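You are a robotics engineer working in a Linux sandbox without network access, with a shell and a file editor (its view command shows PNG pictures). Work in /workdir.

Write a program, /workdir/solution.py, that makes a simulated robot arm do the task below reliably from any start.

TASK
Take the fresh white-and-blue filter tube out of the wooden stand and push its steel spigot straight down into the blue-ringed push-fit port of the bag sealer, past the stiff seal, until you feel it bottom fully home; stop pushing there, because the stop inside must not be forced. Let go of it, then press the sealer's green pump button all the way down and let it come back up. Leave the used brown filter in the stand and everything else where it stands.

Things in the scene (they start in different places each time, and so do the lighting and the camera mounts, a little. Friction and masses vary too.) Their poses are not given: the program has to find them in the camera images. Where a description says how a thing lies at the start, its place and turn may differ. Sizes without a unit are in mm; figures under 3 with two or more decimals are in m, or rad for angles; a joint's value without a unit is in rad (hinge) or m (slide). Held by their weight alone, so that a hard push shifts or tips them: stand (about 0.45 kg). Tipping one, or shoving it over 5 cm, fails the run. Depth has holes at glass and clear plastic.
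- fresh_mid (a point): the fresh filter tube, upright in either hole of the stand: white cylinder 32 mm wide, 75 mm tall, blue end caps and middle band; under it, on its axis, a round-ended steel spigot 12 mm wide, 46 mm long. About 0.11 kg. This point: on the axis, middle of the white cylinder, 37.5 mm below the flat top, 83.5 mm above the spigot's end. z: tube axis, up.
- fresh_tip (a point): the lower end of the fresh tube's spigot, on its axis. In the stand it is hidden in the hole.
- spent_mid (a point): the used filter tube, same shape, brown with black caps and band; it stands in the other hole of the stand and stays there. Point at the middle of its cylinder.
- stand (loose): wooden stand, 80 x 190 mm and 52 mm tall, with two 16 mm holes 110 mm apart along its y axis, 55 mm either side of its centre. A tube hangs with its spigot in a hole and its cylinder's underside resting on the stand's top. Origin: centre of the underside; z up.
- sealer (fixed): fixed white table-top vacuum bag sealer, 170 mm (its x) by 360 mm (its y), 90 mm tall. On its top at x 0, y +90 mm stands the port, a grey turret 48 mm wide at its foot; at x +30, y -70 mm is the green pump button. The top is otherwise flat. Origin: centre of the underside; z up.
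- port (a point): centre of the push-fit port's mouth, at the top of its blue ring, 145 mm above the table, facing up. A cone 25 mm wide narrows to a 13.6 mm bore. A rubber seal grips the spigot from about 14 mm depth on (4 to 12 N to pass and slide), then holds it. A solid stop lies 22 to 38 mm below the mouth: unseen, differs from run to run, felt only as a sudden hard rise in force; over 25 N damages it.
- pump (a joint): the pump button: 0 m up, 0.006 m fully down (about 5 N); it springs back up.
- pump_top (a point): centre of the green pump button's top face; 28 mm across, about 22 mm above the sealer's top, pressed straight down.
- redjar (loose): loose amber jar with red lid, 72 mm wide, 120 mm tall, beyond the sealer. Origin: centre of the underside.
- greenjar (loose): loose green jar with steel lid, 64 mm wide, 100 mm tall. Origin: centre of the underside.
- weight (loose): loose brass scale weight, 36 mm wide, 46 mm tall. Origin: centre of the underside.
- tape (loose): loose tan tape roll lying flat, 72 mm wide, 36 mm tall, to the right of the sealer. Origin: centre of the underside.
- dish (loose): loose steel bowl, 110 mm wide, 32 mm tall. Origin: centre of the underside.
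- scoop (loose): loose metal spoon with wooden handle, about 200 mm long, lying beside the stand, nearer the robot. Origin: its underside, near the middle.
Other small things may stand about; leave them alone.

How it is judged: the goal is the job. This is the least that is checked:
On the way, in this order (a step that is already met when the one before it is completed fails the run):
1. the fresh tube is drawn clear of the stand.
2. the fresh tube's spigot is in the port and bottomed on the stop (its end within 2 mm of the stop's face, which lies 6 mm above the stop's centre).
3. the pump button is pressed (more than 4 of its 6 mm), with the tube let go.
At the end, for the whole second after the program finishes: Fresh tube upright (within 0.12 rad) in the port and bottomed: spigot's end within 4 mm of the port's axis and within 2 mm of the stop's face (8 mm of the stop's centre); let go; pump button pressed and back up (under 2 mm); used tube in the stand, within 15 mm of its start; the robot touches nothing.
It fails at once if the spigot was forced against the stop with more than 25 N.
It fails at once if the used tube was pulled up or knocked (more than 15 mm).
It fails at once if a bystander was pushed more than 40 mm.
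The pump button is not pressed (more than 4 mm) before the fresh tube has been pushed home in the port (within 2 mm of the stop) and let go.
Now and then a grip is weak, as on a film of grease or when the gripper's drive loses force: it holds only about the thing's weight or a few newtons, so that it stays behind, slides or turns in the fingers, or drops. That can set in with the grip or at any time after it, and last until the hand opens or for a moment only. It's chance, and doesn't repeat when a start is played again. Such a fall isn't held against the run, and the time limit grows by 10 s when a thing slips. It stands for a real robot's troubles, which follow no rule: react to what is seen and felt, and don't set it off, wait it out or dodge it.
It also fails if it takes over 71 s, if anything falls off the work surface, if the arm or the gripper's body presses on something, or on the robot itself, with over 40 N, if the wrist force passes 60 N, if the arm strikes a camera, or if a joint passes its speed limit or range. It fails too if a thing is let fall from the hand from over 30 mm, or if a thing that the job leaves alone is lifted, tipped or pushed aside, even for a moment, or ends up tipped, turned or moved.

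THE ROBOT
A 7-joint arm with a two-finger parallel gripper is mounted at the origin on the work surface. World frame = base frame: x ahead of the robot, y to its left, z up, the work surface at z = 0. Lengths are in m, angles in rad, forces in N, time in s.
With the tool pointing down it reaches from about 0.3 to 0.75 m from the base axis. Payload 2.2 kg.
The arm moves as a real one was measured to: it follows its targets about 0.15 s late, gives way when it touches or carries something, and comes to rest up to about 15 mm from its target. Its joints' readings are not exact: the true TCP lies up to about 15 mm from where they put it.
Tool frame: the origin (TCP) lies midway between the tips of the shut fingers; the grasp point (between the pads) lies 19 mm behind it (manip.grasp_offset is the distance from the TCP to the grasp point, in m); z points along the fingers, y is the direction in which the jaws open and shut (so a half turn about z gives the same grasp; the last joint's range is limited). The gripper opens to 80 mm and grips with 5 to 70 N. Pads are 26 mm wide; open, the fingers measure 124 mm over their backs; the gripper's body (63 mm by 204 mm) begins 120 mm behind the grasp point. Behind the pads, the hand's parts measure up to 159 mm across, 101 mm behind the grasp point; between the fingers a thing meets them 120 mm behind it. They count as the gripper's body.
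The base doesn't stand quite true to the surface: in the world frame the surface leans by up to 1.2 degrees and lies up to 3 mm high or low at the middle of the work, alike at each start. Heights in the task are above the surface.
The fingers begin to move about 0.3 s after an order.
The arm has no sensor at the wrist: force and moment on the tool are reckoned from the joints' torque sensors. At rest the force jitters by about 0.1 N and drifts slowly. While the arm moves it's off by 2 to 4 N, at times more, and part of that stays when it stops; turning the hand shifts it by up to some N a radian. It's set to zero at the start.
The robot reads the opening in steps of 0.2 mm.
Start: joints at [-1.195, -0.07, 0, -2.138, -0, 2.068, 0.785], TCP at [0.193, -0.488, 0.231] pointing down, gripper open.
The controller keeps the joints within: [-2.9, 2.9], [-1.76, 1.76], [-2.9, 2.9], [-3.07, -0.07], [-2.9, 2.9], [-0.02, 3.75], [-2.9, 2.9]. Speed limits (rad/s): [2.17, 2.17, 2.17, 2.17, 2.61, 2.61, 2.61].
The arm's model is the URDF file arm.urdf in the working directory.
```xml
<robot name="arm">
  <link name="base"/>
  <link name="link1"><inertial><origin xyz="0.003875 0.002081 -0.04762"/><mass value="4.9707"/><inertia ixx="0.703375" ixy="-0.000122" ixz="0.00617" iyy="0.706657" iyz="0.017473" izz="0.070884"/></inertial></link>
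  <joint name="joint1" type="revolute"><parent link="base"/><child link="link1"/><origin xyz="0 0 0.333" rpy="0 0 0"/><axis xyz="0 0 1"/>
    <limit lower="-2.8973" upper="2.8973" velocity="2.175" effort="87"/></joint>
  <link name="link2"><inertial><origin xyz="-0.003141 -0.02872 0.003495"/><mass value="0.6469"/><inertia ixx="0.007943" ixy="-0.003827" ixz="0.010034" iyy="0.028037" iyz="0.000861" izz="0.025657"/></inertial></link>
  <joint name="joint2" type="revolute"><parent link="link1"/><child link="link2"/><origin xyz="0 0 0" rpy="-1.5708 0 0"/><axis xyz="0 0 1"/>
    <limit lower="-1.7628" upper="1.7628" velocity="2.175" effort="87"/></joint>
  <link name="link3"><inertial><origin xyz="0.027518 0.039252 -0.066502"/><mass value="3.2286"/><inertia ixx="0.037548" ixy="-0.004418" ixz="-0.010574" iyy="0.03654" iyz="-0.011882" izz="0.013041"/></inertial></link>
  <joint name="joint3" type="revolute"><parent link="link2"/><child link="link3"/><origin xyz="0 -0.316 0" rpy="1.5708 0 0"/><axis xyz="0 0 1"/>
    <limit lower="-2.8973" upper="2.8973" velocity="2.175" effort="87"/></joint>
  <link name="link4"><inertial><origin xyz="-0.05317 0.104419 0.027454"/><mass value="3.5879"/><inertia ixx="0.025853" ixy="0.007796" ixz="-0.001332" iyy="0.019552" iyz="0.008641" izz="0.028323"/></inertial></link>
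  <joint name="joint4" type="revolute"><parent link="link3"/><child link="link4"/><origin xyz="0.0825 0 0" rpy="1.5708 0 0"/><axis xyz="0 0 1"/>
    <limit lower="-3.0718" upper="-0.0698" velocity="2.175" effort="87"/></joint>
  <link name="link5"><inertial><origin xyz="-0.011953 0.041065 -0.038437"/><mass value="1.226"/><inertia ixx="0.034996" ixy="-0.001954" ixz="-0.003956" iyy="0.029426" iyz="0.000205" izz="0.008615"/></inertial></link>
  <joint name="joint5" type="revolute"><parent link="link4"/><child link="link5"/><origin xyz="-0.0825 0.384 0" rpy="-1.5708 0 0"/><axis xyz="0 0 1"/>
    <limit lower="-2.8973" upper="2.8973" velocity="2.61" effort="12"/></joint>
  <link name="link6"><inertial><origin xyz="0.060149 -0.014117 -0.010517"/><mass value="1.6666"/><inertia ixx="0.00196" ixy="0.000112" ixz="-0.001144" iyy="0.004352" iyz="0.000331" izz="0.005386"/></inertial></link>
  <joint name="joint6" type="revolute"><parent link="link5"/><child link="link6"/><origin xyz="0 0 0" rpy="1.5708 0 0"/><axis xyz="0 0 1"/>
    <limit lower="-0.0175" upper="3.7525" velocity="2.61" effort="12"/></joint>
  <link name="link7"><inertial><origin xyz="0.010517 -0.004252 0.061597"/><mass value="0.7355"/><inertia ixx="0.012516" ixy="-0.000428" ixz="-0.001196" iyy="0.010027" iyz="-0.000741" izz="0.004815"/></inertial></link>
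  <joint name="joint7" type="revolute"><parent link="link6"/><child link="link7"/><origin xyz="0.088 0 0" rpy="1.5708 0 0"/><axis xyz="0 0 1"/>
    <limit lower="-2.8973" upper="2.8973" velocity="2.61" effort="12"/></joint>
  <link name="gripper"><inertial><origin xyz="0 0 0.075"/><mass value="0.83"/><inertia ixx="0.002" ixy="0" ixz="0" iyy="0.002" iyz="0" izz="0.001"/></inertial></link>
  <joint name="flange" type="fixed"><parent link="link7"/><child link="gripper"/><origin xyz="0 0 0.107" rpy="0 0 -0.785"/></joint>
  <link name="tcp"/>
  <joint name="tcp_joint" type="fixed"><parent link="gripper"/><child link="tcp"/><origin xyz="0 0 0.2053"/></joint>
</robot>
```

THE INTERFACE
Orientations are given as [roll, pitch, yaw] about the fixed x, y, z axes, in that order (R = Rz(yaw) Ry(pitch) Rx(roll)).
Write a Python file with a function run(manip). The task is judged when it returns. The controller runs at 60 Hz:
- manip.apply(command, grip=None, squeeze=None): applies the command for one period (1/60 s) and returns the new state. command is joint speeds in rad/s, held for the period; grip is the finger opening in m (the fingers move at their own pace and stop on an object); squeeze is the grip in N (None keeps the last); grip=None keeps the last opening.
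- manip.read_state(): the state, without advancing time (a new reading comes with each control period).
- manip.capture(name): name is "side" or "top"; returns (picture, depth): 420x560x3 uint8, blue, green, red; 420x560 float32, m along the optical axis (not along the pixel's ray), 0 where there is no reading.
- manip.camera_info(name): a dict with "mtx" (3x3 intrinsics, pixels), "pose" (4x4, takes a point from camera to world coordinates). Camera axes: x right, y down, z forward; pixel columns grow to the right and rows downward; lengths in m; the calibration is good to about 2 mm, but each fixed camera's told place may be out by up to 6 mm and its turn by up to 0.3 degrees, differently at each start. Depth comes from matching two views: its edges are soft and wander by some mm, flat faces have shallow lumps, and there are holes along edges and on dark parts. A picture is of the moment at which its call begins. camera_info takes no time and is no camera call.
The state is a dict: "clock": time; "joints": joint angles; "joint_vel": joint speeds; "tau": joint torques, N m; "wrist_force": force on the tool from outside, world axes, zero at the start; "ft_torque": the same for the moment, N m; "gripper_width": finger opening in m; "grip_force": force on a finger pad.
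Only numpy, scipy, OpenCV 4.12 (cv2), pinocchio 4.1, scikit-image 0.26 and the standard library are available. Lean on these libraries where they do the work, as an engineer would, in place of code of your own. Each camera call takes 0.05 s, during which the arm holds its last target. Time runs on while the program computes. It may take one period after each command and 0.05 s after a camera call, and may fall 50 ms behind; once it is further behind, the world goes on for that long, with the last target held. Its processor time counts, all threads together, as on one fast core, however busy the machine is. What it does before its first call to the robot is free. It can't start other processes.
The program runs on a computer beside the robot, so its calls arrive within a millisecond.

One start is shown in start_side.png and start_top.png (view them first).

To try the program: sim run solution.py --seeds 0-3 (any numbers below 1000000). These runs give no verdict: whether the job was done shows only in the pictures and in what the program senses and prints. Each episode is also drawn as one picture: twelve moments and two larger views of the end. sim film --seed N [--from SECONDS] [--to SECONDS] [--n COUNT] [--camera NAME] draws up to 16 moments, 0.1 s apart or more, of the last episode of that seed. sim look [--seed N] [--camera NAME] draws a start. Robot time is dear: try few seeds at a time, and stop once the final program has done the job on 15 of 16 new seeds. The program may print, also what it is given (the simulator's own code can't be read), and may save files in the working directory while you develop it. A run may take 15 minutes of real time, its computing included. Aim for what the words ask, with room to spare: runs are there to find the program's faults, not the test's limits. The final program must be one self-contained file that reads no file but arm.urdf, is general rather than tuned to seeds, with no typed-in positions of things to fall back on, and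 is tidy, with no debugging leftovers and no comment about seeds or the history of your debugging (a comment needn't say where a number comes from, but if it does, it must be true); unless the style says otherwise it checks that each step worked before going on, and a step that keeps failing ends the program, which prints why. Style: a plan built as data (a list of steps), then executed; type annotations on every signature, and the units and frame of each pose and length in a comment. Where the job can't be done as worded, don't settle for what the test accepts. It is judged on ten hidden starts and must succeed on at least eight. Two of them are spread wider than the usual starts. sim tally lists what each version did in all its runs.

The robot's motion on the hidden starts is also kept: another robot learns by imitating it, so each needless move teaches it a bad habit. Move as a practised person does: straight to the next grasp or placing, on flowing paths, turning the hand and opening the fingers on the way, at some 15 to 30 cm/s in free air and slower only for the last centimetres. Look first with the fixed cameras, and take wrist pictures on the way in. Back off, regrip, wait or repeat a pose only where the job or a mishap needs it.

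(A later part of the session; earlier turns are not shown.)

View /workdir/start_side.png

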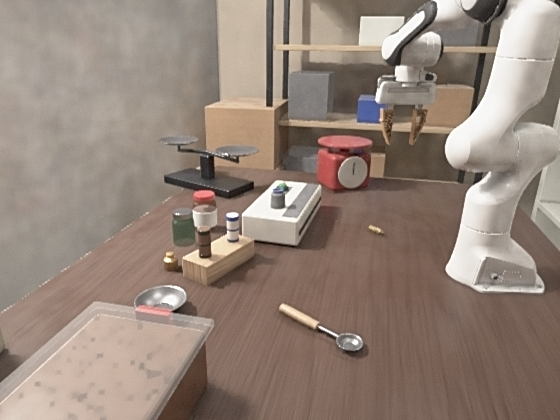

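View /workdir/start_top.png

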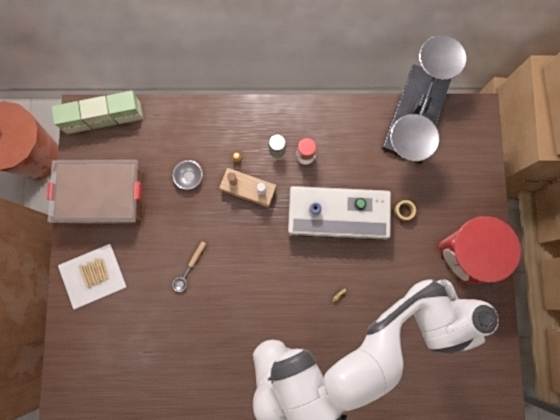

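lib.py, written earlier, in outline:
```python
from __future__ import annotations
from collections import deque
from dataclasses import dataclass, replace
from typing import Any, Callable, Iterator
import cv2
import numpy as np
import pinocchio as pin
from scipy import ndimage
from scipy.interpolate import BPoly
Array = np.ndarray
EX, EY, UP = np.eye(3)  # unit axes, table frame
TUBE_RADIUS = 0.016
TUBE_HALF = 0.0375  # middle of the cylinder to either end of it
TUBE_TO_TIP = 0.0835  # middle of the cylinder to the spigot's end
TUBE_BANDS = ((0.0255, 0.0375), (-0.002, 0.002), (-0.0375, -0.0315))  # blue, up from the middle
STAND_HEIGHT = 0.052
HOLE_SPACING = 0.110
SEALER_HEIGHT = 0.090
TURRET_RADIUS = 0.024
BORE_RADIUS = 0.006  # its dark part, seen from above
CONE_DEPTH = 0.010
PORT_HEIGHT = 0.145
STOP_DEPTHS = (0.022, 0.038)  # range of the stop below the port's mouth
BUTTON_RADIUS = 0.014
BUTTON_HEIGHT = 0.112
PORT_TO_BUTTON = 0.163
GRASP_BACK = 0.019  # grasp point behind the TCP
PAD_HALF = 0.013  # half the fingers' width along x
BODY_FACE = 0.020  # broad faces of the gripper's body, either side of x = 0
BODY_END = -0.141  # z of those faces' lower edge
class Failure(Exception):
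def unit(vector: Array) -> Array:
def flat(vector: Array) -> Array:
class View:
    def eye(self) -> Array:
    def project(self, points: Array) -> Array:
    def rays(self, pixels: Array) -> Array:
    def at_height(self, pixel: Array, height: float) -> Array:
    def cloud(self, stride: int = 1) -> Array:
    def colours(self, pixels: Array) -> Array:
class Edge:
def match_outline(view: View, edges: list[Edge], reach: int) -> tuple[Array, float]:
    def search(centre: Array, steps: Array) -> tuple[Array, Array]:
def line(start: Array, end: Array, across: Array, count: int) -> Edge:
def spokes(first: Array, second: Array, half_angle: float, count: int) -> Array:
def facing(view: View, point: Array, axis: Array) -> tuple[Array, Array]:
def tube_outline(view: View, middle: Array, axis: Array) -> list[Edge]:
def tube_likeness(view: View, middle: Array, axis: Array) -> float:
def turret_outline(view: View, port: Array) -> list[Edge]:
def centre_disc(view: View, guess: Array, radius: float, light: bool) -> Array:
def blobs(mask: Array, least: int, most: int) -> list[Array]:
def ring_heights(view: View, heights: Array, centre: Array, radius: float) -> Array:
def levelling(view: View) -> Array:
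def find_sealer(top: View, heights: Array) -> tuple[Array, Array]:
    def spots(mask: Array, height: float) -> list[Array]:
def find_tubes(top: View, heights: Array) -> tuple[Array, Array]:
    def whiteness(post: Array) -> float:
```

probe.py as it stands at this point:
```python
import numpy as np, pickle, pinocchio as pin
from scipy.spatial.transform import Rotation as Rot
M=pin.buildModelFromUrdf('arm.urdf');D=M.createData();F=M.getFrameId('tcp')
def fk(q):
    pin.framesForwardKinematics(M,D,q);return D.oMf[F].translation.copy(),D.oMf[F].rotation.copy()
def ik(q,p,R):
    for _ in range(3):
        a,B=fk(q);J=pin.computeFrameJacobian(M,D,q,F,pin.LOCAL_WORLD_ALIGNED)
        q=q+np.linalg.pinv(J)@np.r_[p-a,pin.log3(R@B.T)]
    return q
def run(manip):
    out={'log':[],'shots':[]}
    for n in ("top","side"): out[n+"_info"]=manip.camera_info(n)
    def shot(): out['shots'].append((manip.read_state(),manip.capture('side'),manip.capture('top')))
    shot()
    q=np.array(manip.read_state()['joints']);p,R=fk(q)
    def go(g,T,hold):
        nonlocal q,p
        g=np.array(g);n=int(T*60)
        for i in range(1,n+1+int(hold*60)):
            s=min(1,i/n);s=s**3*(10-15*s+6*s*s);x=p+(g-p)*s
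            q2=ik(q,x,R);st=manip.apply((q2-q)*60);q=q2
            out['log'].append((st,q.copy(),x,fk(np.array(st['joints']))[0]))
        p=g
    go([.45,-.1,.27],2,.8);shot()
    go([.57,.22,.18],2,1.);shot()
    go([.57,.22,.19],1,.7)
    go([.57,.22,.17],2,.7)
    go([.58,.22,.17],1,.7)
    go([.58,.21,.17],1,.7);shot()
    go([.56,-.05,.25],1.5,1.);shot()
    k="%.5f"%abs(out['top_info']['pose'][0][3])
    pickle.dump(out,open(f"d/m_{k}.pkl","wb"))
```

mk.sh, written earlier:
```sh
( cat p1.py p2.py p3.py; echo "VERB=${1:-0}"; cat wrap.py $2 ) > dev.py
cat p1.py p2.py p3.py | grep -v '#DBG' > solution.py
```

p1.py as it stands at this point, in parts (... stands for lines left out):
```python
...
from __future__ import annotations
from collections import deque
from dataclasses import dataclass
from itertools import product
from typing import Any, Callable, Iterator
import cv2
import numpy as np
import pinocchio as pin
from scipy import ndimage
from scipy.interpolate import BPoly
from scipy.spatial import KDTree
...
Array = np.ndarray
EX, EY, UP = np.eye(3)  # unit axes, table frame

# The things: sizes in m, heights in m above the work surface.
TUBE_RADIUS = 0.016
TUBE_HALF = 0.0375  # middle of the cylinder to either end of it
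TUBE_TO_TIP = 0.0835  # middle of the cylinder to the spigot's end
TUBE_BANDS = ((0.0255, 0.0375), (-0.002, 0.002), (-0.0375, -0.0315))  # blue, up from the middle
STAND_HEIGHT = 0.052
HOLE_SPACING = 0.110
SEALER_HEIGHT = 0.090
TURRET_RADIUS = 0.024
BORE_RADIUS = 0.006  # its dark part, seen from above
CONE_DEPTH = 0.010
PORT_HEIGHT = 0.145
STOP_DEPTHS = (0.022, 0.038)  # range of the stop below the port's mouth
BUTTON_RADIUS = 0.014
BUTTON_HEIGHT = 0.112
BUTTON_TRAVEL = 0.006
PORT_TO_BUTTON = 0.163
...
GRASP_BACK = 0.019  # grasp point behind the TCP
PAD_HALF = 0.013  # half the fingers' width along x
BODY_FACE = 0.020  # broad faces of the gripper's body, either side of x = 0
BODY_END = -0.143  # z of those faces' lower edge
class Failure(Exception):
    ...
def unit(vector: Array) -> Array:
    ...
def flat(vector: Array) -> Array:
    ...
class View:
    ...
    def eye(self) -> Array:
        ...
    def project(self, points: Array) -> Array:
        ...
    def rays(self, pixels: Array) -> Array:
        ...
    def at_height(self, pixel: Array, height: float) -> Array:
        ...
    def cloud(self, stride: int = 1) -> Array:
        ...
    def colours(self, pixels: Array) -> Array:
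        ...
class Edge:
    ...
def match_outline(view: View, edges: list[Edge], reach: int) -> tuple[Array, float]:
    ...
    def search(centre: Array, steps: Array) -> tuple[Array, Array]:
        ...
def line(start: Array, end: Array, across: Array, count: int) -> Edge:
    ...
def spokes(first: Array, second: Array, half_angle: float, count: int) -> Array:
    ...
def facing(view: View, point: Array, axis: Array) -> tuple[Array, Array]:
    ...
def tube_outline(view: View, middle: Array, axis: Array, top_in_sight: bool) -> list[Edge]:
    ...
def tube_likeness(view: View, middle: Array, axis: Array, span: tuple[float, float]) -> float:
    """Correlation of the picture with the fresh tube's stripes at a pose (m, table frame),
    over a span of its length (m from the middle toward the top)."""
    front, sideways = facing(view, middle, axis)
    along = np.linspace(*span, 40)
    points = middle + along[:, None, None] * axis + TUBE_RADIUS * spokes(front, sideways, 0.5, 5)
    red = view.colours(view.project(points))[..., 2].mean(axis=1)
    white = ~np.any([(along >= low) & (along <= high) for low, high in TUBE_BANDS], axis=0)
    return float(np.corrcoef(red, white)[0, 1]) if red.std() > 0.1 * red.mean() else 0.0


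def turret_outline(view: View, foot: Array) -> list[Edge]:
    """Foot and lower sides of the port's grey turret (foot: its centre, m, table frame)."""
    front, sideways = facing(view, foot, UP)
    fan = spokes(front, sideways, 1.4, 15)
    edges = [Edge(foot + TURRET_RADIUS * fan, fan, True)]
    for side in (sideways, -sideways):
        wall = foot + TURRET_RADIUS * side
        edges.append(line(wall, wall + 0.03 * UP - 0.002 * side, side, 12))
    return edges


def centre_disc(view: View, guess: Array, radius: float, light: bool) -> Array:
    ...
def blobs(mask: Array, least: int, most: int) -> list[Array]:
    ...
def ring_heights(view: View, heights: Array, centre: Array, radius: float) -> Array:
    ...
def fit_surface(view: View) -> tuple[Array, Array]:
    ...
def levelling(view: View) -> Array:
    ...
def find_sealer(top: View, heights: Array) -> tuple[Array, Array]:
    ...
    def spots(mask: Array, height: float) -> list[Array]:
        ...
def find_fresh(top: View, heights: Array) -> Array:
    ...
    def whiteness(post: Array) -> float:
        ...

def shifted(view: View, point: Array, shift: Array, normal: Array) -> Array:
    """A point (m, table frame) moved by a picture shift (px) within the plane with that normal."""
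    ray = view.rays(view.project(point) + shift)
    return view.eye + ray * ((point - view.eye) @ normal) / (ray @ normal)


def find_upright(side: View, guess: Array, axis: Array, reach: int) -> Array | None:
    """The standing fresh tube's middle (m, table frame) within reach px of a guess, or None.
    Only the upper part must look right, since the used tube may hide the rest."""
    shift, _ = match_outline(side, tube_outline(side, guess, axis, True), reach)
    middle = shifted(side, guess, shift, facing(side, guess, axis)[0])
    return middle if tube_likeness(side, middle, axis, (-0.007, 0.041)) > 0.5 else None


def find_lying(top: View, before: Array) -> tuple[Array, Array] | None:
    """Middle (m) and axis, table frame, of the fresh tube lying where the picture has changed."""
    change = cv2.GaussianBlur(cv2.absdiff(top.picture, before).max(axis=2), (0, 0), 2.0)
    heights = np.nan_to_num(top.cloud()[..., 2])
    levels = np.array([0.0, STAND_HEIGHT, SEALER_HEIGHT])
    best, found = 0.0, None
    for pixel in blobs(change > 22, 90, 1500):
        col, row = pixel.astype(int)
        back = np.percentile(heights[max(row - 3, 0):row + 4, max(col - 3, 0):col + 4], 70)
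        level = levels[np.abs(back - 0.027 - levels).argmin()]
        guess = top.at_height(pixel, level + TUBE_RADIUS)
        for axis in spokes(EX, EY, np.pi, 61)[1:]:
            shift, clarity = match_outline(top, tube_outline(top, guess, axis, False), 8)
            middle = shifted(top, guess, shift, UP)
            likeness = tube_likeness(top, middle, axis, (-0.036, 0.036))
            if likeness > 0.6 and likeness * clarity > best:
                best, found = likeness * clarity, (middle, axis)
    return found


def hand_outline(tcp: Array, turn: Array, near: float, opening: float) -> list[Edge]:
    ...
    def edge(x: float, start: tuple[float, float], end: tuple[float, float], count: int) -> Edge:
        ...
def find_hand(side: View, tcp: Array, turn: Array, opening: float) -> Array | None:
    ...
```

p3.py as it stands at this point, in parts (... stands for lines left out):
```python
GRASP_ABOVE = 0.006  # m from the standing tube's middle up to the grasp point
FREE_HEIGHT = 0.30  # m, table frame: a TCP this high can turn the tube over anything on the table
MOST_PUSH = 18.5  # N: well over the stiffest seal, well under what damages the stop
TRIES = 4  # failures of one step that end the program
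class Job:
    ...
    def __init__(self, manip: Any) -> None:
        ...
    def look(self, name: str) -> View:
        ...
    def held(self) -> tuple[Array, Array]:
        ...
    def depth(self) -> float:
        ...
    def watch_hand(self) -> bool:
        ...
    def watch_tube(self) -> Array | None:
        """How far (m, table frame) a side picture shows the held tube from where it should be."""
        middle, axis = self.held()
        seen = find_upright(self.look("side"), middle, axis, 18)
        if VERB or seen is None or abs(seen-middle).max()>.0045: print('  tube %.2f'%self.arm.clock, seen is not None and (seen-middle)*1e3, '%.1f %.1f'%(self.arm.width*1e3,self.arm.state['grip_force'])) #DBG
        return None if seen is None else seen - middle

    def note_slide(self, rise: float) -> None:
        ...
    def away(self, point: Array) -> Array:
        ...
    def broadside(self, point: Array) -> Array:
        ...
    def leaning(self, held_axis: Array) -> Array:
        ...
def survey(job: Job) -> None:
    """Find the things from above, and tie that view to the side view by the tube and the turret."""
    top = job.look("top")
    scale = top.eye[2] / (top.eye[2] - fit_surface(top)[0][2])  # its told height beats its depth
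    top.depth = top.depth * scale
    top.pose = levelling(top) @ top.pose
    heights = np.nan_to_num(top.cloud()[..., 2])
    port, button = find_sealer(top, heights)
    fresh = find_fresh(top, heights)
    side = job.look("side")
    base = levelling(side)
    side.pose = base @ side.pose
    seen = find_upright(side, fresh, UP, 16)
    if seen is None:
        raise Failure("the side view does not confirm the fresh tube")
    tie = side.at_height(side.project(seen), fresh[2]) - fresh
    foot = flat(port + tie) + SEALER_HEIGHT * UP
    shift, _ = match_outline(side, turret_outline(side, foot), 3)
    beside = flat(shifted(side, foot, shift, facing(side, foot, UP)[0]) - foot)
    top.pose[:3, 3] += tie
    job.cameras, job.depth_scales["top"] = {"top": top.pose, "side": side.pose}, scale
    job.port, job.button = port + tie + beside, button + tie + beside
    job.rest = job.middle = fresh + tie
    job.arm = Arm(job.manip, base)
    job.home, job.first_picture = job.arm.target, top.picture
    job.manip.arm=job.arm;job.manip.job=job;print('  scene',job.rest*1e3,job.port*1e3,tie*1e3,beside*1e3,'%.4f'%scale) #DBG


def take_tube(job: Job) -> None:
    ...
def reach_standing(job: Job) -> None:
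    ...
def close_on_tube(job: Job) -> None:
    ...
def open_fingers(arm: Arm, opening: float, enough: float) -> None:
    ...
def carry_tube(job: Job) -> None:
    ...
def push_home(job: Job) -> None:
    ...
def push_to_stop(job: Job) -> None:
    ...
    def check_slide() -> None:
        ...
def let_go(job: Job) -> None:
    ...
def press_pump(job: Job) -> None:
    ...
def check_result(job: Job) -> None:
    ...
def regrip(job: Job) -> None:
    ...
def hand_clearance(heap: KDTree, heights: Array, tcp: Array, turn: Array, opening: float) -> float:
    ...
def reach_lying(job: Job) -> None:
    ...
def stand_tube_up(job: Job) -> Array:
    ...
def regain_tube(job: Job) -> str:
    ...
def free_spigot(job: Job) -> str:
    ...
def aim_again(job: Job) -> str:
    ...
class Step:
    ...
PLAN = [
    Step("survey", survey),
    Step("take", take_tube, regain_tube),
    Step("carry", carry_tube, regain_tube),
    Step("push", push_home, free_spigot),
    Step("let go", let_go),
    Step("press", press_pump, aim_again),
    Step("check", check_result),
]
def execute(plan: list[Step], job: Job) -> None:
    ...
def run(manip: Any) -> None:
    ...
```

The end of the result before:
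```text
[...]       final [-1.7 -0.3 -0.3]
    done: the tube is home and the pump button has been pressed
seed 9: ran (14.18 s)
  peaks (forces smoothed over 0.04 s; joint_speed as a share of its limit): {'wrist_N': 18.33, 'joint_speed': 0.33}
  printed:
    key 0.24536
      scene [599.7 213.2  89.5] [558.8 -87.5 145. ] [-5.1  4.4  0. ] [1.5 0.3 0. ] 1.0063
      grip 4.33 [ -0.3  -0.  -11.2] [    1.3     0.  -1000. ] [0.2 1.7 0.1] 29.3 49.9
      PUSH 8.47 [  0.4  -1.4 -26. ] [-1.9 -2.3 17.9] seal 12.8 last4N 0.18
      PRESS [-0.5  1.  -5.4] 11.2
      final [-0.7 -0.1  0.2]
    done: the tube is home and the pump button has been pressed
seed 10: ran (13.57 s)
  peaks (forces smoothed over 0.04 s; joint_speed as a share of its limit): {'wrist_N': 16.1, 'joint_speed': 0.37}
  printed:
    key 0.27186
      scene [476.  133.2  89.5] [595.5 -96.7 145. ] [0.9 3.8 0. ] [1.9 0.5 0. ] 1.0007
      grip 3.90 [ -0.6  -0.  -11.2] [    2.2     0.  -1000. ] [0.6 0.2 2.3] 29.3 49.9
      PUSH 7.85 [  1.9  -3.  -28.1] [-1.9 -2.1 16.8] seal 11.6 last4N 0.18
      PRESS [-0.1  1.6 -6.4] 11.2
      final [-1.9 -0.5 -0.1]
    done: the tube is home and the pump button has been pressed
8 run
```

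```bash
cd /workdir; cat p1.py p2.py > lib.py; cat > t3.py <<'E'
from lib import *
import pickle
from probe import fk
np.set_printoptions(precision=2,suppress=True,linewidth=200)
rows=[]
for k in ('0.23604','0.23158','0.26686','0.25947','0.23495'):
    info,log,shots=pickle.load(open(f'd/r_{k}.pkl','rb'));S=[s for s in shots if s[0]=='side']
    mk=lambda s,B:View(*s[2],info['side']['mtx'],B@info['side']['pose']);B=levelling(mk(S[0],np.eye(4)));row=[]
    for s in S[4:12]:
        if s[1]['gripper_width']>.033: continue
        v=mk(s,B);a=[l for l in log if l[0]['clock']<=s[1]['clock']+1e-3][-1][3];g=a[2]+.0113*UP;out=[]
        for d in(-.032,0,.032):
            sh,c=match_outline(v,tube_outline(v,g+d*UP,UP,True),5);m=shifted(v,g+d*UP,sh,facing(v,g,UP)[0])
            out.append(np.array([(m-g)[2]*1e3,c,tube_likeness(v,m,UP,(-.007,.041)),tube_likeness(v,m,UP,(-.036,.041))]))
        print(k,'%.2f'%s[1]['clock'],*out)
        u,w=v.project(g).astype(int);row.append(cv2.resize(v.picture[w-30:w+40,u-22:u+22],None,fx=5,fy=5,interpolation=2))
    rows.append(np.hstack(row+[row[0]*0]*(8-len(row))))
cv2.imwrite('a.png',np.vstack(rows[:3]))
E
python3 t3.py
```

View /workdir/a.png

```text
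0.23604 4.58 [-29.85   3.46   0.64   0.21] [1.72 3.81 0.8  0.76] [34.85  3.16  0.24  0.35]
0.23604 5.13 [-27.84   2.62   0.55   0.46] [3.47 3.78 0.65 0.62] [36.88  2.83  0.21  0.31]
0.23604 5.40 [-28.45   3.21   0.53   0.28] [2.61 4.19 0.76 0.71] [36.17  2.88  0.07  0.23]
0.23604 5.62 [-29.99   4.16   0.61   0.44] [1.12 3.56 0.86 0.79] [34.44  2.53  0.01  0.25]
0.23604 5.82 [-32.55   4.08   0.64   0.42] [-0.8   4.29  0.64  0.65] [32.03  3.23  0.33  0.42]
0.23604 7.60 [-32.83   3.38   0.64   0.48] [-0.89  3.97  0.78  0.73] [32.1   3.22  0.43  0.52]
0.23604 9.42 [-35.73   2.03   0.36   0.32] [-2.    2.87  0.57  0.47] [29.45  3.51  0.78  0.7 ]
0.23604 11.23 [-33.74   3.4    0.63   0.47] [-2.16  3.89  0.61  0.62] [30.63  3.05  0.42  0.48]
0.23158 4.68 [-29.15   3.08   0.75   0.28] [2.39 3.46 0.64 0.62] [34.48  3.13  0.21  0.28]
0.23158 5.18 [-28.23   2.91   0.68   0.56] [3.75 3.57 0.62 0.61] [37.39  2.9   0.22  0.28]
0.23158 5.45 [-29.24   3.4    0.61   0.49] [2.23 3.76 0.75 0.7 ] [35.33  3.05 -0.02  0.1 ]
0.23158 5.67 [-29.77   3.03   0.6    0.48] [1.42 3.73 0.78 0.75] [34.25  2.89  0.    0.22]
0.23158 5.87 [-32.29   3.1    0.53   0.28] [-0.81  3.46  0.83  0.77] [32.17  2.86  0.    0.23]
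0.23158 7.75 [-28.48   2.78   0.53   0.43] [2.75 3.7  0.74 0.72] [35.57  2.56  0.07  0.2 ]
0.23158 7.97 [-28.43   3.34   0.66   0.54] [2.03 3.3  0.71 0.65] [34.67  2.75  0.08  0.18]
0.23158 9.77 [-35.07   2.66   0.51   0.46] [-4.4   2.56  0.58  0.32] [25.42  2.77  0.74  0.59]
0.26686 4.72 [-30.59   2.63   0.57   0.14] [1.44 3.34 0.7  0.68] [34.67  2.67  0.36  0.38]
0.26686 5.43 [-29.96   2.37   0.64   0.45] [2.2  3.84 0.64 0.62] [35.66  3.04  0.22  0.31]
0.26686 5.70 [-28.33   2.87   0.56   0.62] [2.62 4.59 0.69 0.65] [36.14  2.84  0.22  0.34]
0.26686 5.93 [-29.88   3.42   0.53   0.47] [1.59 4.15 0.64 0.63] [34.7   2.85  0.33  0.4 ]
0.26686 6.12 [-30.86   3.71   0.59   0.49] [0.13 4.14 0.6  0.54] [33.6   2.75  0.3   0.37]
0.26686 7.97 [-31.72   3.68   0.63   0.63] [0.08 3.7  0.66 0.56] [32.83  2.83  0.35  0.44]
0.26686 9.77 [-36.92   2.65   0.57   0.44] [-4.17  3.    0.56  0.63] [26.84  3.27  0.58  0.58]
0.26686 11.57 [-36.03   3.62   0.62   0.67] [-4.72  3.85  0.59  0.6 ] [27.03  3.11  0.38  0.44]
0.25947 4.98 [-42.45   3.17   0.63   0.55] [-11.1    3.19   0.75   0.71] [22.33  2.62  0.26  0.44]
0.25947 8.30 [-28.66   2.53   0.58   0.25] [2.74 3.16 0.76 0.73] [35.71  2.43  0.27  0.47]
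0.25947 9.48 [-25.94   3.49   0.43   0.15] [5.45 3.41 0.83 0.8 ] [38.01  2.22  0.14  0.42]
0.25947 9.75 [-28.64   3.44   0.47   0.24] [2.49 3.43 0.8  0.76] [34.94  2.51  0.19  0.44]
0.25947 9.97 [-29.5    3.19   0.51   0.26] [2.15 3.6  0.81 0.79] [34.37  2.51  0.19  0.45]
0.25947 10.17 [-31.28   2.81   0.44   0.24] [0.2  3.59 0.86 0.82] [33.1   2.51  0.18  0.44]
0.23495 4.80 [-38.47   2.71  -0.01  -0.02] [-3.42  3.97  0.89  0.83] [31.04  2.33  0.42  0.5 ]
```

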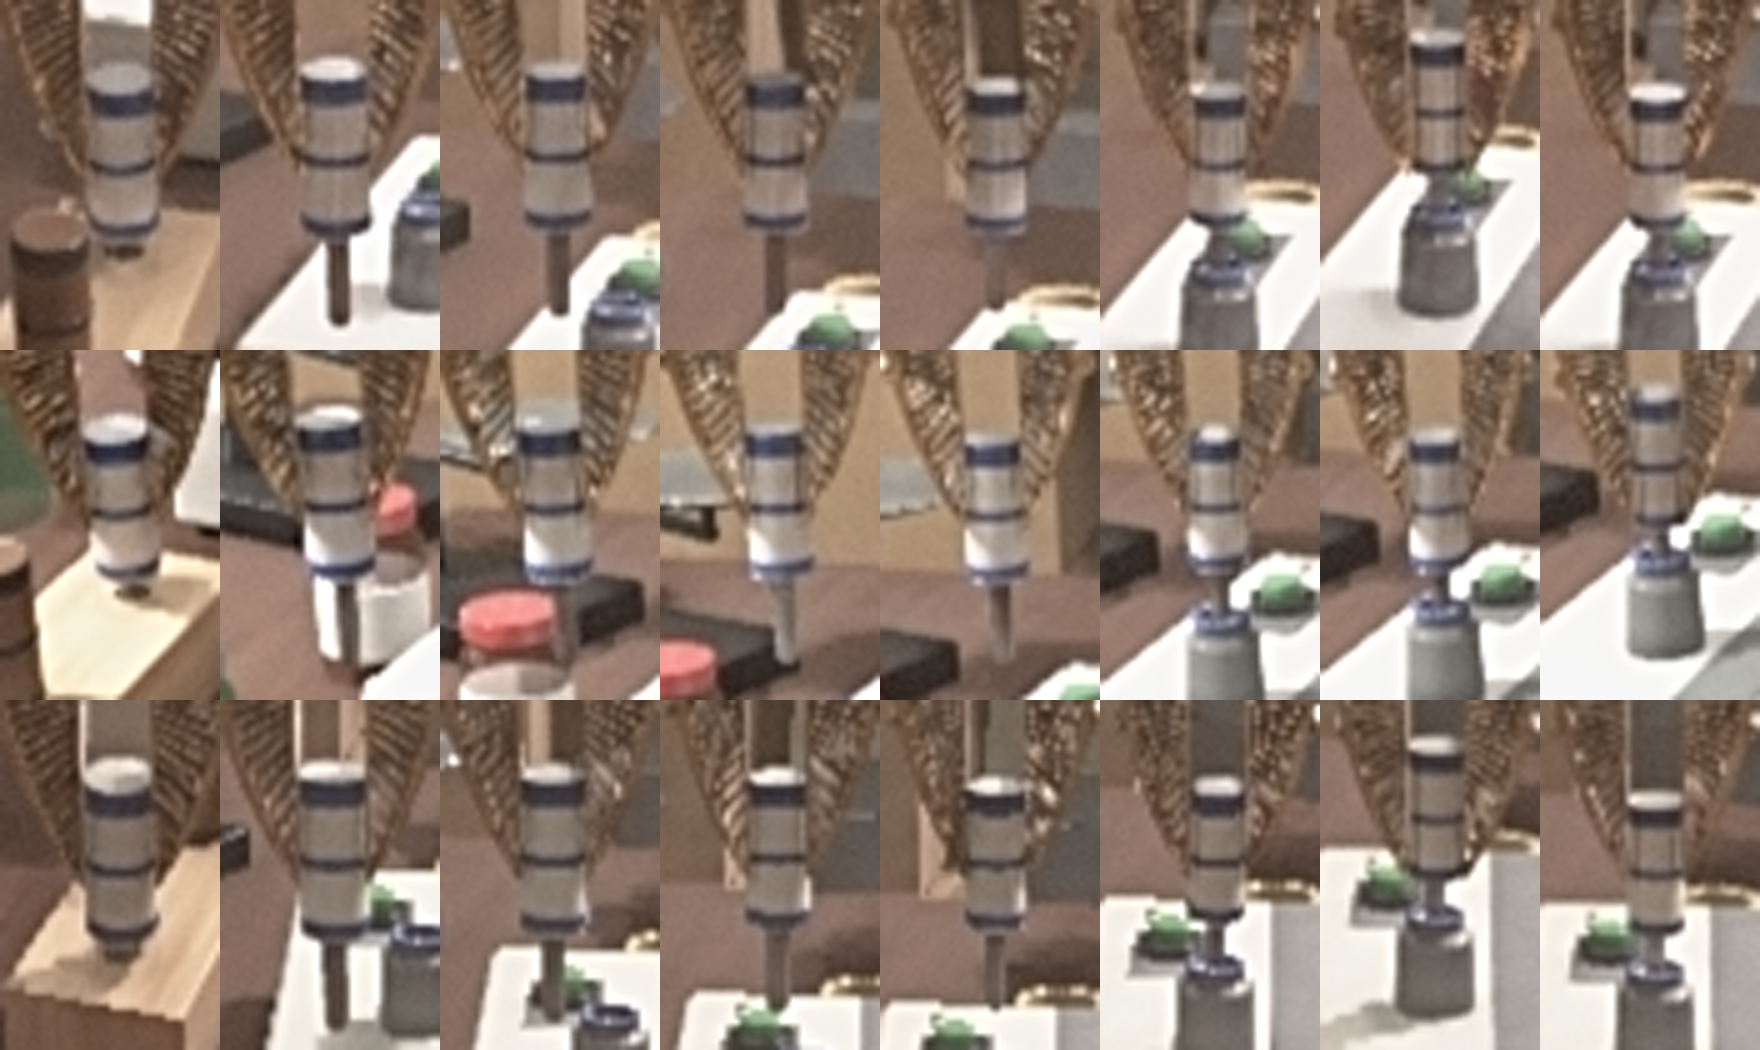

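```bash
cd /workdir; python3 - <<'E'
s=open('p1.py').read()
a=s.index("    red = view.colours(view.project(points))");b=s.index("def turret_outline")
s=s[:a]+'''    blue, _, red = view.colours(view.project(points)).mean(axis=1).T
    blueness = (blue - red) / (blue + red + 10.0)
    bands = np.any([(along >= low) & (along <= high) for low, high in TUBE_BANDS], axis=0)
    blurred = ndimage.gaussian_filter1d(bands.astype(float), 2.5)
    return float(np.corrcoef(blueness, blurred)[0, 1]) if blueness.max() > 0.06 else 0.0


'''+s[b:]
s=s.replace("np.linspace(*span, 40)","np.arange(*span, 0.001)").replace("of the picture with the fresh","of the picture's blueness with the fresh").replace("""tube's stripes at a pose (m, table frame),
    over""","""tube's bands at a pose (m, table
    frame), over""")
open('p1.py','w').write(s)
E
cat p1.py p2.py > lib.py; sed -i 's/(-.007,.041)/(-.036,.045)/;s/(-.036,.041)/(-.036,.072)/' t3.py; python3 t3.py
```

```text
0.23604 4.58 [-29.85   3.46   0.     0.  ] [1.72 3.81 0.   0.  ] [34.85  3.16  0.    0.  ]
0.23604 5.13 [-27.84   2.62   0.     0.  ] [3.47 3.78 0.   0.  ] [36.88  2.83  0.    0.  ]
0.23604 5.40 [-28.45   3.21   0.     0.  ] [2.61 4.19 0.   0.  ] [36.17  2.88  0.    0.  ]
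0.23604 5.62 [-29.99   4.16   0.     0.  ] [1.12 3.56 0.   0.  ] [34.44  2.53  0.    0.  ]
0.23604 5.82 [-32.55   4.08   0.     0.  ] [-0.8   4.29  0.    0.  ] [32.03  3.23  0.    0.  ]
0.23604 7.60 [-32.83   3.38   0.     0.  ] [-0.89  3.97  0.    0.  ] [32.1   3.22  0.    0.  ]
0.23604 9.42 [-35.73   2.03   0.     0.  ] [-2.    2.87  0.    0.  ] [29.45  3.51  0.    0.  ]
0.23604 11.23 [-33.74   3.4    0.     0.  ] [-2.16  3.89  0.    0.  ] [30.63  3.05  0.    0.  ]
0.23158 4.68 [-29.15   3.08   0.    -0.08] [2.39 3.46 0.72 0.72] [34.48  3.13 -0.23 -0.09]
0.23158 5.18 [-28.23   2.91   0.19   0.1 ] [3.75 3.57 0.71 0.7 ] [37.39  2.9  -0.06  0.04]
0.23158 5.45 [-29.24   3.4    0.26   0.08] [2.23 3.76 0.71 0.67] [35.33  3.05 -0.23  0.02]
0.23158 5.67 [-29.77   3.03   0.     0.07] [1.42 3.73 0.79 0.7 ] [34.25  2.89 -0.11  0.09]
0.23158 5.87 [-32.29   3.1    0.     0.05] [-0.81  3.46  0.77  0.67] [32.17  2.86 -0.14  0.07]
0.23158 7.75 [-28.48   2.78   0.32   0.21] [2.75 3.7  0.   0.  ] [35.57  2.56  0.    0.  ]
0.23158 7.97 [-28.43   3.34   0.08   0.08] [2.03 3.3  0.   0.  ] [34.67  2.75  0.    0.  ]
0.23158 9.77 [-35.07   2.66  -0.11   0.16] [-4.4   2.56 -0.13 -0.14] [25.42  2.77  0.    0.  ]
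0.26686 4.72 [-30.59   2.63   0.     0.  ] [1.44 3.34 0.   0.  ] [34.67  2.67  0.    0.  ]
0.26686 5.43 [-29.96   2.37   0.     0.  ] [2.2  3.84 0.   0.  ] [35.66  3.04  0.    0.  ]
0.26686 5.70 [-28.33   2.87   0.     0.  ] [2.62 4.59 0.   0.  ] [36.14  2.84  0.    0.  ]
0.26686 5.93 [-29.88   3.42   0.     0.  ] [1.59 4.15 0.   0.  ] [34.7   2.85  0.    0.  ]
0.26686 6.12 [-30.86   3.71   0.     0.  ] [0.13 4.14 0.   0.  ] [33.6   2.75  0.    0.  ]
0.26686 7.97 [-31.72   3.68   0.     0.  ] [0.08 3.7  0.   0.  ] [32.83  2.83  0.    0.  ]
0.26686 9.77 [-36.92   2.65   0.     0.  ] [-4.17  3.    0.    0.  ] [26.84  3.27  0.    0.  ]
0.26686 11.57 [-36.03   3.62   0.     0.  ] [-4.72  3.85  0.    0.  ] [27.03  3.11  0.    0.  ]
0.25947 4.98 [-42.45   3.17   0.    -0.12] [-11.1    3.19   0.7    0.7 ] [22.33  2.62 -0.17  0.03]
0.25947 8.30 [-28.66   2.53   0.     0.03] [2.74 3.16 0.83 0.78] [35.71  2.43 -0.14  0.09]
0.25947 9.48 [-25.94   3.49   0.34   0.03] [5.45 3.41 0.87 0.76] [38.01  2.22 -0.09  0.11]
0.25947 9.75 [-28.64   3.44   0.3    0.02] [2.49 3.43 0.83 0.71] [34.94  2.51 -0.12  0.08]
0.25947 9.97 [-29.5    3.19   0.    -0.02] [2.15 3.6  0.82 0.71] [34.37  2.51 -0.14  0.07]
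0.25947 10.17 [-31.28   2.81   0.    -0.  ] [0.2  3.59 0.81 0.68] [33.1   2.51 -0.16  0.06]
0.23495 4.80 [-38.47   2.71   0.     0.08] [-3.42  3.97  0.58  0.62] [31.04  2.33 -0.11  0.  ]
```

```bash
cd /workdir; sed -i 's|blueness = (blue - red) / (blue + red + 10.0)|blueness = 0.7 * np.log(blue + 5.0) - np.log(red + 5.0)  # hue mostly, darkness a little|; s/blueness.max() > 0.06/np.ptp(blueness) > 0.15/' p1.py; cat p1.py p2.py > lib.py; sed -i 's/(-.036,.072)/(-.008,.05)/' t3.py;  python3 t3.py
```

```text
0.23604 4.58 [-29.85   3.46   0.39   0.83] [1.72 3.81 0.91 0.97] [34.85  3.16  0.24  0.23]
0.23604 5.13 [-27.84   2.62   0.47   0.66] [3.47 3.78 0.88 0.95] [36.88  2.83  0.03  0.05]
0.23604 5.40 [-28.45   3.21   0.53   0.69] [2.61 4.19 0.88 0.95] [36.17  2.88  0.03  0.07]
0.23604 5.62 [-29.99   4.16   0.56   0.72] [1.12 3.56 0.91 0.97] [34.44  2.53  0.06  0.08]
0.23604 5.82 [-32.55   4.08   0.42   0.72] [-0.8   4.29  0.9   0.94] [32.03  3.23  0.15  0.11]
0.23604 7.60 [-32.83   3.38   0.25   0.58] [-0.89  3.97  0.9   0.95] [32.1   3.22  0.45  0.41]
0.23604 9.42 [-35.73   2.03   0.04   0.15] [-2.    2.87  0.2   0.62] [29.45  3.51  0.92  0.95]
0.23604 11.23 [-33.74   3.4    0.22   0.6 ] [-2.16  3.89  0.9   0.93] [30.63  3.05  0.47  0.41]
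0.23158 4.68 [-29.15   3.08   0.59   0.85] [2.39 3.46 0.84 0.89] [34.48  3.13  0.03  0.07]
0.23158 5.18 [-28.23   2.91   0.46   0.64] [3.75 3.57 0.84 0.93] [37.39  2.9   0.13  0.05]
0.23158 5.45 [-29.24   3.4    0.51   0.64] [2.23 3.76 0.88 0.96] [35.33  3.05 -0.06 -0.05]
0.23158 5.67 [-29.77   3.03   0.56   0.67] [1.42 3.73 0.88 0.93] [34.25  2.89  0.02  0.06]
0.23158 5.87 [-32.29   3.1    0.47   0.64] [-0.81  3.46  0.88  0.94] [32.17  2.86  0.    0.06]
0.23158 7.75 [-28.48   2.78   0.46   0.58] [2.75 3.7  0.88 0.93] [35.57  2.56 -0.03  0.04]
0.23158 7.97 [-28.43   3.34   0.33   0.62] [2.03 3.3  0.85 0.92] [34.67  2.75 -0.04  0.05]
0.23158 9.77 [-35.07   2.66   0.18   0.32] [-4.4   2.56  0.09  0.63] [25.42  2.77  0.85  0.94]
0.26686 4.72 [-30.59   2.63   0.36   0.86] [1.44 3.34 0.88 0.95] [34.67  2.67  0.18  0.17]
0.26686 5.43 [-29.96   2.37   0.47   0.69] [2.2  3.84 0.87 0.94] [35.66  3.04  0.09  0.09]
0.26686 5.70 [-28.33   2.87   0.68   0.75] [2.62 4.59 0.87 0.95] [36.14  2.84  0.1   0.09]
0.26686 5.93 [-29.88   3.42   0.49   0.65] [1.59 4.15 0.87 0.92] [34.7   2.85  0.22  0.18]
0.26686 6.12 [-30.86   3.71   0.52   0.69] [0.13 4.14 0.81 0.92] [33.6   2.75  0.23  0.16]
0.26686 7.97 [-31.72   3.68   0.32   0.56] [0.08 3.7  0.85 0.92] [32.83  2.83  0.39  0.31]
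0.26686 9.77 [-36.92   2.65   0.32   0.5 ] [-4.17  3.    0.31  0.58] [26.84  3.27  0.88  0.89]
0.26686 11.57 [-36.03   3.62   0.37   0.6 ] [-4.72  3.85  0.87  0.89] [27.03  3.11  0.47  0.4 ]
0.25947 4.98 [-42.45   3.17   0.51   0.87] [-11.1    3.19   0.84   0.93] [22.33  2.62  0.09  0.04]
0.25947 8.30 [-28.66   2.53   0.47   0.8 ] [2.74 3.16 0.88 0.94] [35.71  2.43  0.12  0.09]
0.25947 9.48 [-25.94   3.49   0.31   0.58] [5.45 3.41 0.9  0.95] [38.01  2.22  0.11  0.11]
0.25947 9.75 [-28.64   3.44   0.43   0.6 ] [2.49 3.43 0.87 0.94] [34.94  2.51  0.1   0.12]
0.25947 9.97 [-29.5    3.19   0.5    0.64] [2.15 3.6  0.89 0.94] [34.37  2.51  0.08  0.11]
0.25947 10.17 [-31.28   2.81   0.45   0.58] [0.2  3.59 0.89 0.95] [33.1   2.51  0.08  0.1 ]
0.23495 4.80 [-38.47   2.71   0.56   0.59] [-3.42  3.97  0.88  0.96] [31.04  2.33  0.29  0.22]
```

```bash
cd /workdir; python3 - <<'E'
s=open('p1.py').read()
a=s.index("def find_upright");b=s.index("def find_lying")
s=s[:a]+'''def find_upright(side: View, guess: Array, axis: Array, reach: int) -> Array | None:
    """The standing fresh tube's middle (m, table frame) within reach px of a guess or of a band
    spacing above or below it, or None. Its upper part counts most: the used tube may hide the rest."""
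    best, found = 0.7, None
    for start in guess + np.outer((0.0, -BAND_SPACING, BAND_SPACING), axis):
        shift, _ = match_outline(side, tube_outline(side, start, axis, True), reach)
        middle = shifted(side, start, shift, facing(side, start, axis)[0])
        likeness = np.mean([tube_likeness(side, middle, axis, (low, 0.047)) for low in (-0.036, -0.008)])
        if likeness > best:
            best, found = likeness, middle
    if best<.8: print('  LOW likeness %.2f'%best) #DBG
    return found


'''+s[b:]
s=s.replace("STAND_HEIGHT = 0.052","BAND_SPACING = 0.033\nSTAND_HEIGHT = 0.052")
open('p1.py','w').write(s)
E
sed -i 's/middle, axis, 18)/middle, axis, 7)/;s/find_upright(side, fresh, UP, 16)/find_upright(side, fresh, UP, 13)/' p3.py
cat > inj.py <<'E'

_ap=_W.apply
def _inj(s,c,**k):
    j=s.job;st=s.m.read_state();d=s.__dict__;held=.02<st['gripper_width']<.033 and k['grip']==0
    fr=np.linalg.norm(flat(j.held()[0]-j.rest))/np.linalg.norm(flat(j.port-j.rest))
    if 't0' not in d and held and st['grip_force']>40 and (fr>ARG if MODE=='drop' else fr>.95 and j.depth()>ARG): s.t0=st['clock'];print('  INJECT %.2f'%s.t0)
    if 't0' in d and 'over' not in d:
        if MODE=='drop':
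            k['grip']=.04
            if st['clock']>s.t0+.3: s.over=1
        elif k['grip']>.03: s.over=1
        else: k['grip']=.0315;k['squeeze']=5
    return _ap(s,c,**k)
_W.apply=_inj
E
sh mk.sh 0; sim run dev.py --seeds 7-8 | grep -v drawn
sh mk.sh 1 inj.py; echo "MODE='weak';ARG=.002" >> dev.py;  sim run dev.py --seeds 11-12
```

```text
seed 7: ran (17.39 s, 0.06 s of it while the program computed)
  peaks (forces smoothed over 0.04 s; joint_speed as a share of its limit): {'wrist_N': 19.01, 'joint_speed': 0.35}
  printed:
    key 0.23158
      scene [629.2 195.   89.5] [566.2 -30.8 145. ] [-0.6 10.7 -0. ] [-0.9 -0.2  0. ] 0.9963
      grip 4.33 [  0.   -0.  -11.4] [    0.4     0.  -1000. ] [-0.2 -0.2  1.6] 29.3 49.9
      PUSH 8.98 [  1.8   0.  -40.9] [ 0.6 -1.3 18.6] seal 17.0 last4N 0.20
      PRESS [  0.1   1.5 -11.5] 11.2
    press: the button's end was not felt (11 N at 11 mm)
      PRESS [-0.5  0.7 -9.9] 11.0
      final [-1.8 -0.5  0.7]
    done: the tube is home and the pump button has been pressed
seed 8: ran (14.68 s)
  peaks (forces smoothed over 0.04 s; joint_speed as a share of its limit): {'wrist_N': 17.72, 'joint_speed': 0.38}
  printed:
    key 0.26686
      scene [507.5 269.1  89.5] [508.7 -39.6 145. ] [-2.9 -3.6  0. ] [0.6 0.1 0. ] 1.0045
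      grip 4.37 [ -0.6  -0.  -11.4] [    2.1     0.  -1000. ] [0.7 2.1 0.9] 29.3 49.9
      PUSH 8.92 [  2.1   2.  -34.5] [-0.5  1.4 18.6] seal 15.7 last4N 0.17
      PRESS [-0.4  0.6 -9.3] 11.1
      final [-2.2 -0.4  1.5]
    done: the tube is home and the pump button has been pressed
2 run
seed 11: ran (17.57 s)
  peaks (forces smoothed over 0.04 s; joint_speed as a share of its limit): {'wrist_N': 19.25, 'joint_speed': 0.43}
  printed:
    key 0.24202
      scene [433.8 370.4  89.5] [542.4 -78.4 145. ] [13.8  0.1  0. ] [1.3 0.3 0. ] 0.9989
      hand 3.02 [ 2.3 -2.4 -5.9]
      hand 3.18 [-0.2 -0.2 -0.1]
      hand 3.37 [ 0.  -0.1  0.7]
      grip 4.60 [ -0.7  -0.  -11.5] [    2.4     0.  -1000. ] [ 1.7 -1.1  1.6] 29.3 49.9
      tube 4.95 [-1.3 -0.3 -1. ] 29.3 49.9
      tube 6.17 [ 3.   0.6 -1.8] 29.3 49.9
      tube 6.43 [ 0.6  0.1 -0.2] 29.3 49.9
      tube 6.65 [1.8 0.4 0.7] 29.3 49.9
      tube 6.85 [0.3 0.1 0.3] 29.3 49.9
      INJECT 7.57
      tube 8.37 [-0.6 -0.1  4.5] 31.6 1.5
      tube 8.57 [-0.3 -0.1  5.6] 31.6 1.5
    push: the tube slid in the fingers
      grip 10.03 [-0.5 -0.  -6.5] [    1.6     0.  -1000. ] [-1.   0.6  2.5] 29.3 50.0
      tube 10.05 [-1.2 -0.3  4.5] 29.3 50.0
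      tube 11.00 [-1.1 -0.2  0.7] 29.3 50.0
      tube 11.15 [-1.2 -0.3  0.3] 29.3 50.0
      tube 11.42 [-0.8 -0.2  0.2] 29.3 50.0
      PUSH 11.98 [  0.5  -0.4 -38.6] [ 1.7 -1.6 18.7] seal 15.1 last4N 0.15
      tube 12.23 [-0.6 -0.1 -0.4] 29.3 50.0
      PRESS [-0.1  1.3 -5.3] 11.2
      final [-1.7 -0.4 -0.6]
    done: the tube is home and the pump button has been pressed
seed 12: ran (17.43 s, 0.08 s of it while the program computed)
  peaks (forces smoothed over 0.04 s; joint_speed as a share of its limit): {'wrist_N': 15.97, 'joint_speed': 0.44}
  printed:
    key 0.25447
      scene [532.6 430.   89.5] [542.8 -34.3 145. ] [-1.2 -2.8  0. ] [3.9 0.9 0. ] 1.0003
      hand 3.32 [ 0.6  3.7 -9.8]
      hand 3.48 [-0.1  0.6 -0. ]
      hand 3.67 [-0.1 -0.1 -0.9]
      grip 4.88 [ -0.4  -0.  -11.4] [    2.4     0.  -1000. ] [-3.4  0.4  0.8] 29.3 49.9
      tube 5.23 [-2.9 -1.2 -0.5] 29.3 49.9
      tube 6.45 [2.9 0.9 1.4] 29.3 49.9
      tube 6.72 [0.9 0.2 0.6] 29.3 49.9
      tube 6.95 [0.5 0.1 0.5] 29.3 49.9
      tube 7.13 [ 0.6  0.2 -0.1] 29.3 49.9
      INJECT 7.85
      LOW likeness 0.76
      tube 8.65 [-0.8 -0.2  5.5] 31.6 1.4
      LOW likeness 0.78
      tube 8.85 [-0.7 -0.2  6. ] 31.6 1.4
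    push: the tube slid in the fingers
      grip 10.35 [-0.5 -0.  -6.7] [   -0.3    -0.  -1000. ] [-1.2  1.7 -0.9] 29.1 50.0
      LOW likeness 0.75
      tube 11.05 [-0.8 -0.2  3.2] 29.1 50.0
      LOW likeness 0.77
      tube 11.23 [-0.2 -0.  -0.2] 29.1 50.0
      PUSH 11.63 [  0.2   1.3 -28.4] [ 0.1 -0.4 17.2] seal 12.1 last4N 0.20
      LOW likeness 0.78
      tube 11.88 [-1.1 -0.3 -0.9] 29.1 50.0
      PRESS [-0.7 -0.4 -7.6] 11.0
      final [-0.7 -0.2 -0.3]
    done: the tube is home and the pump button has been pressed
seed 11 drawn, picture: /workdir/pics/film_31_11.png
seed 12 drawn, picture: /workdir/pics/film_31_12.png
2 run
```

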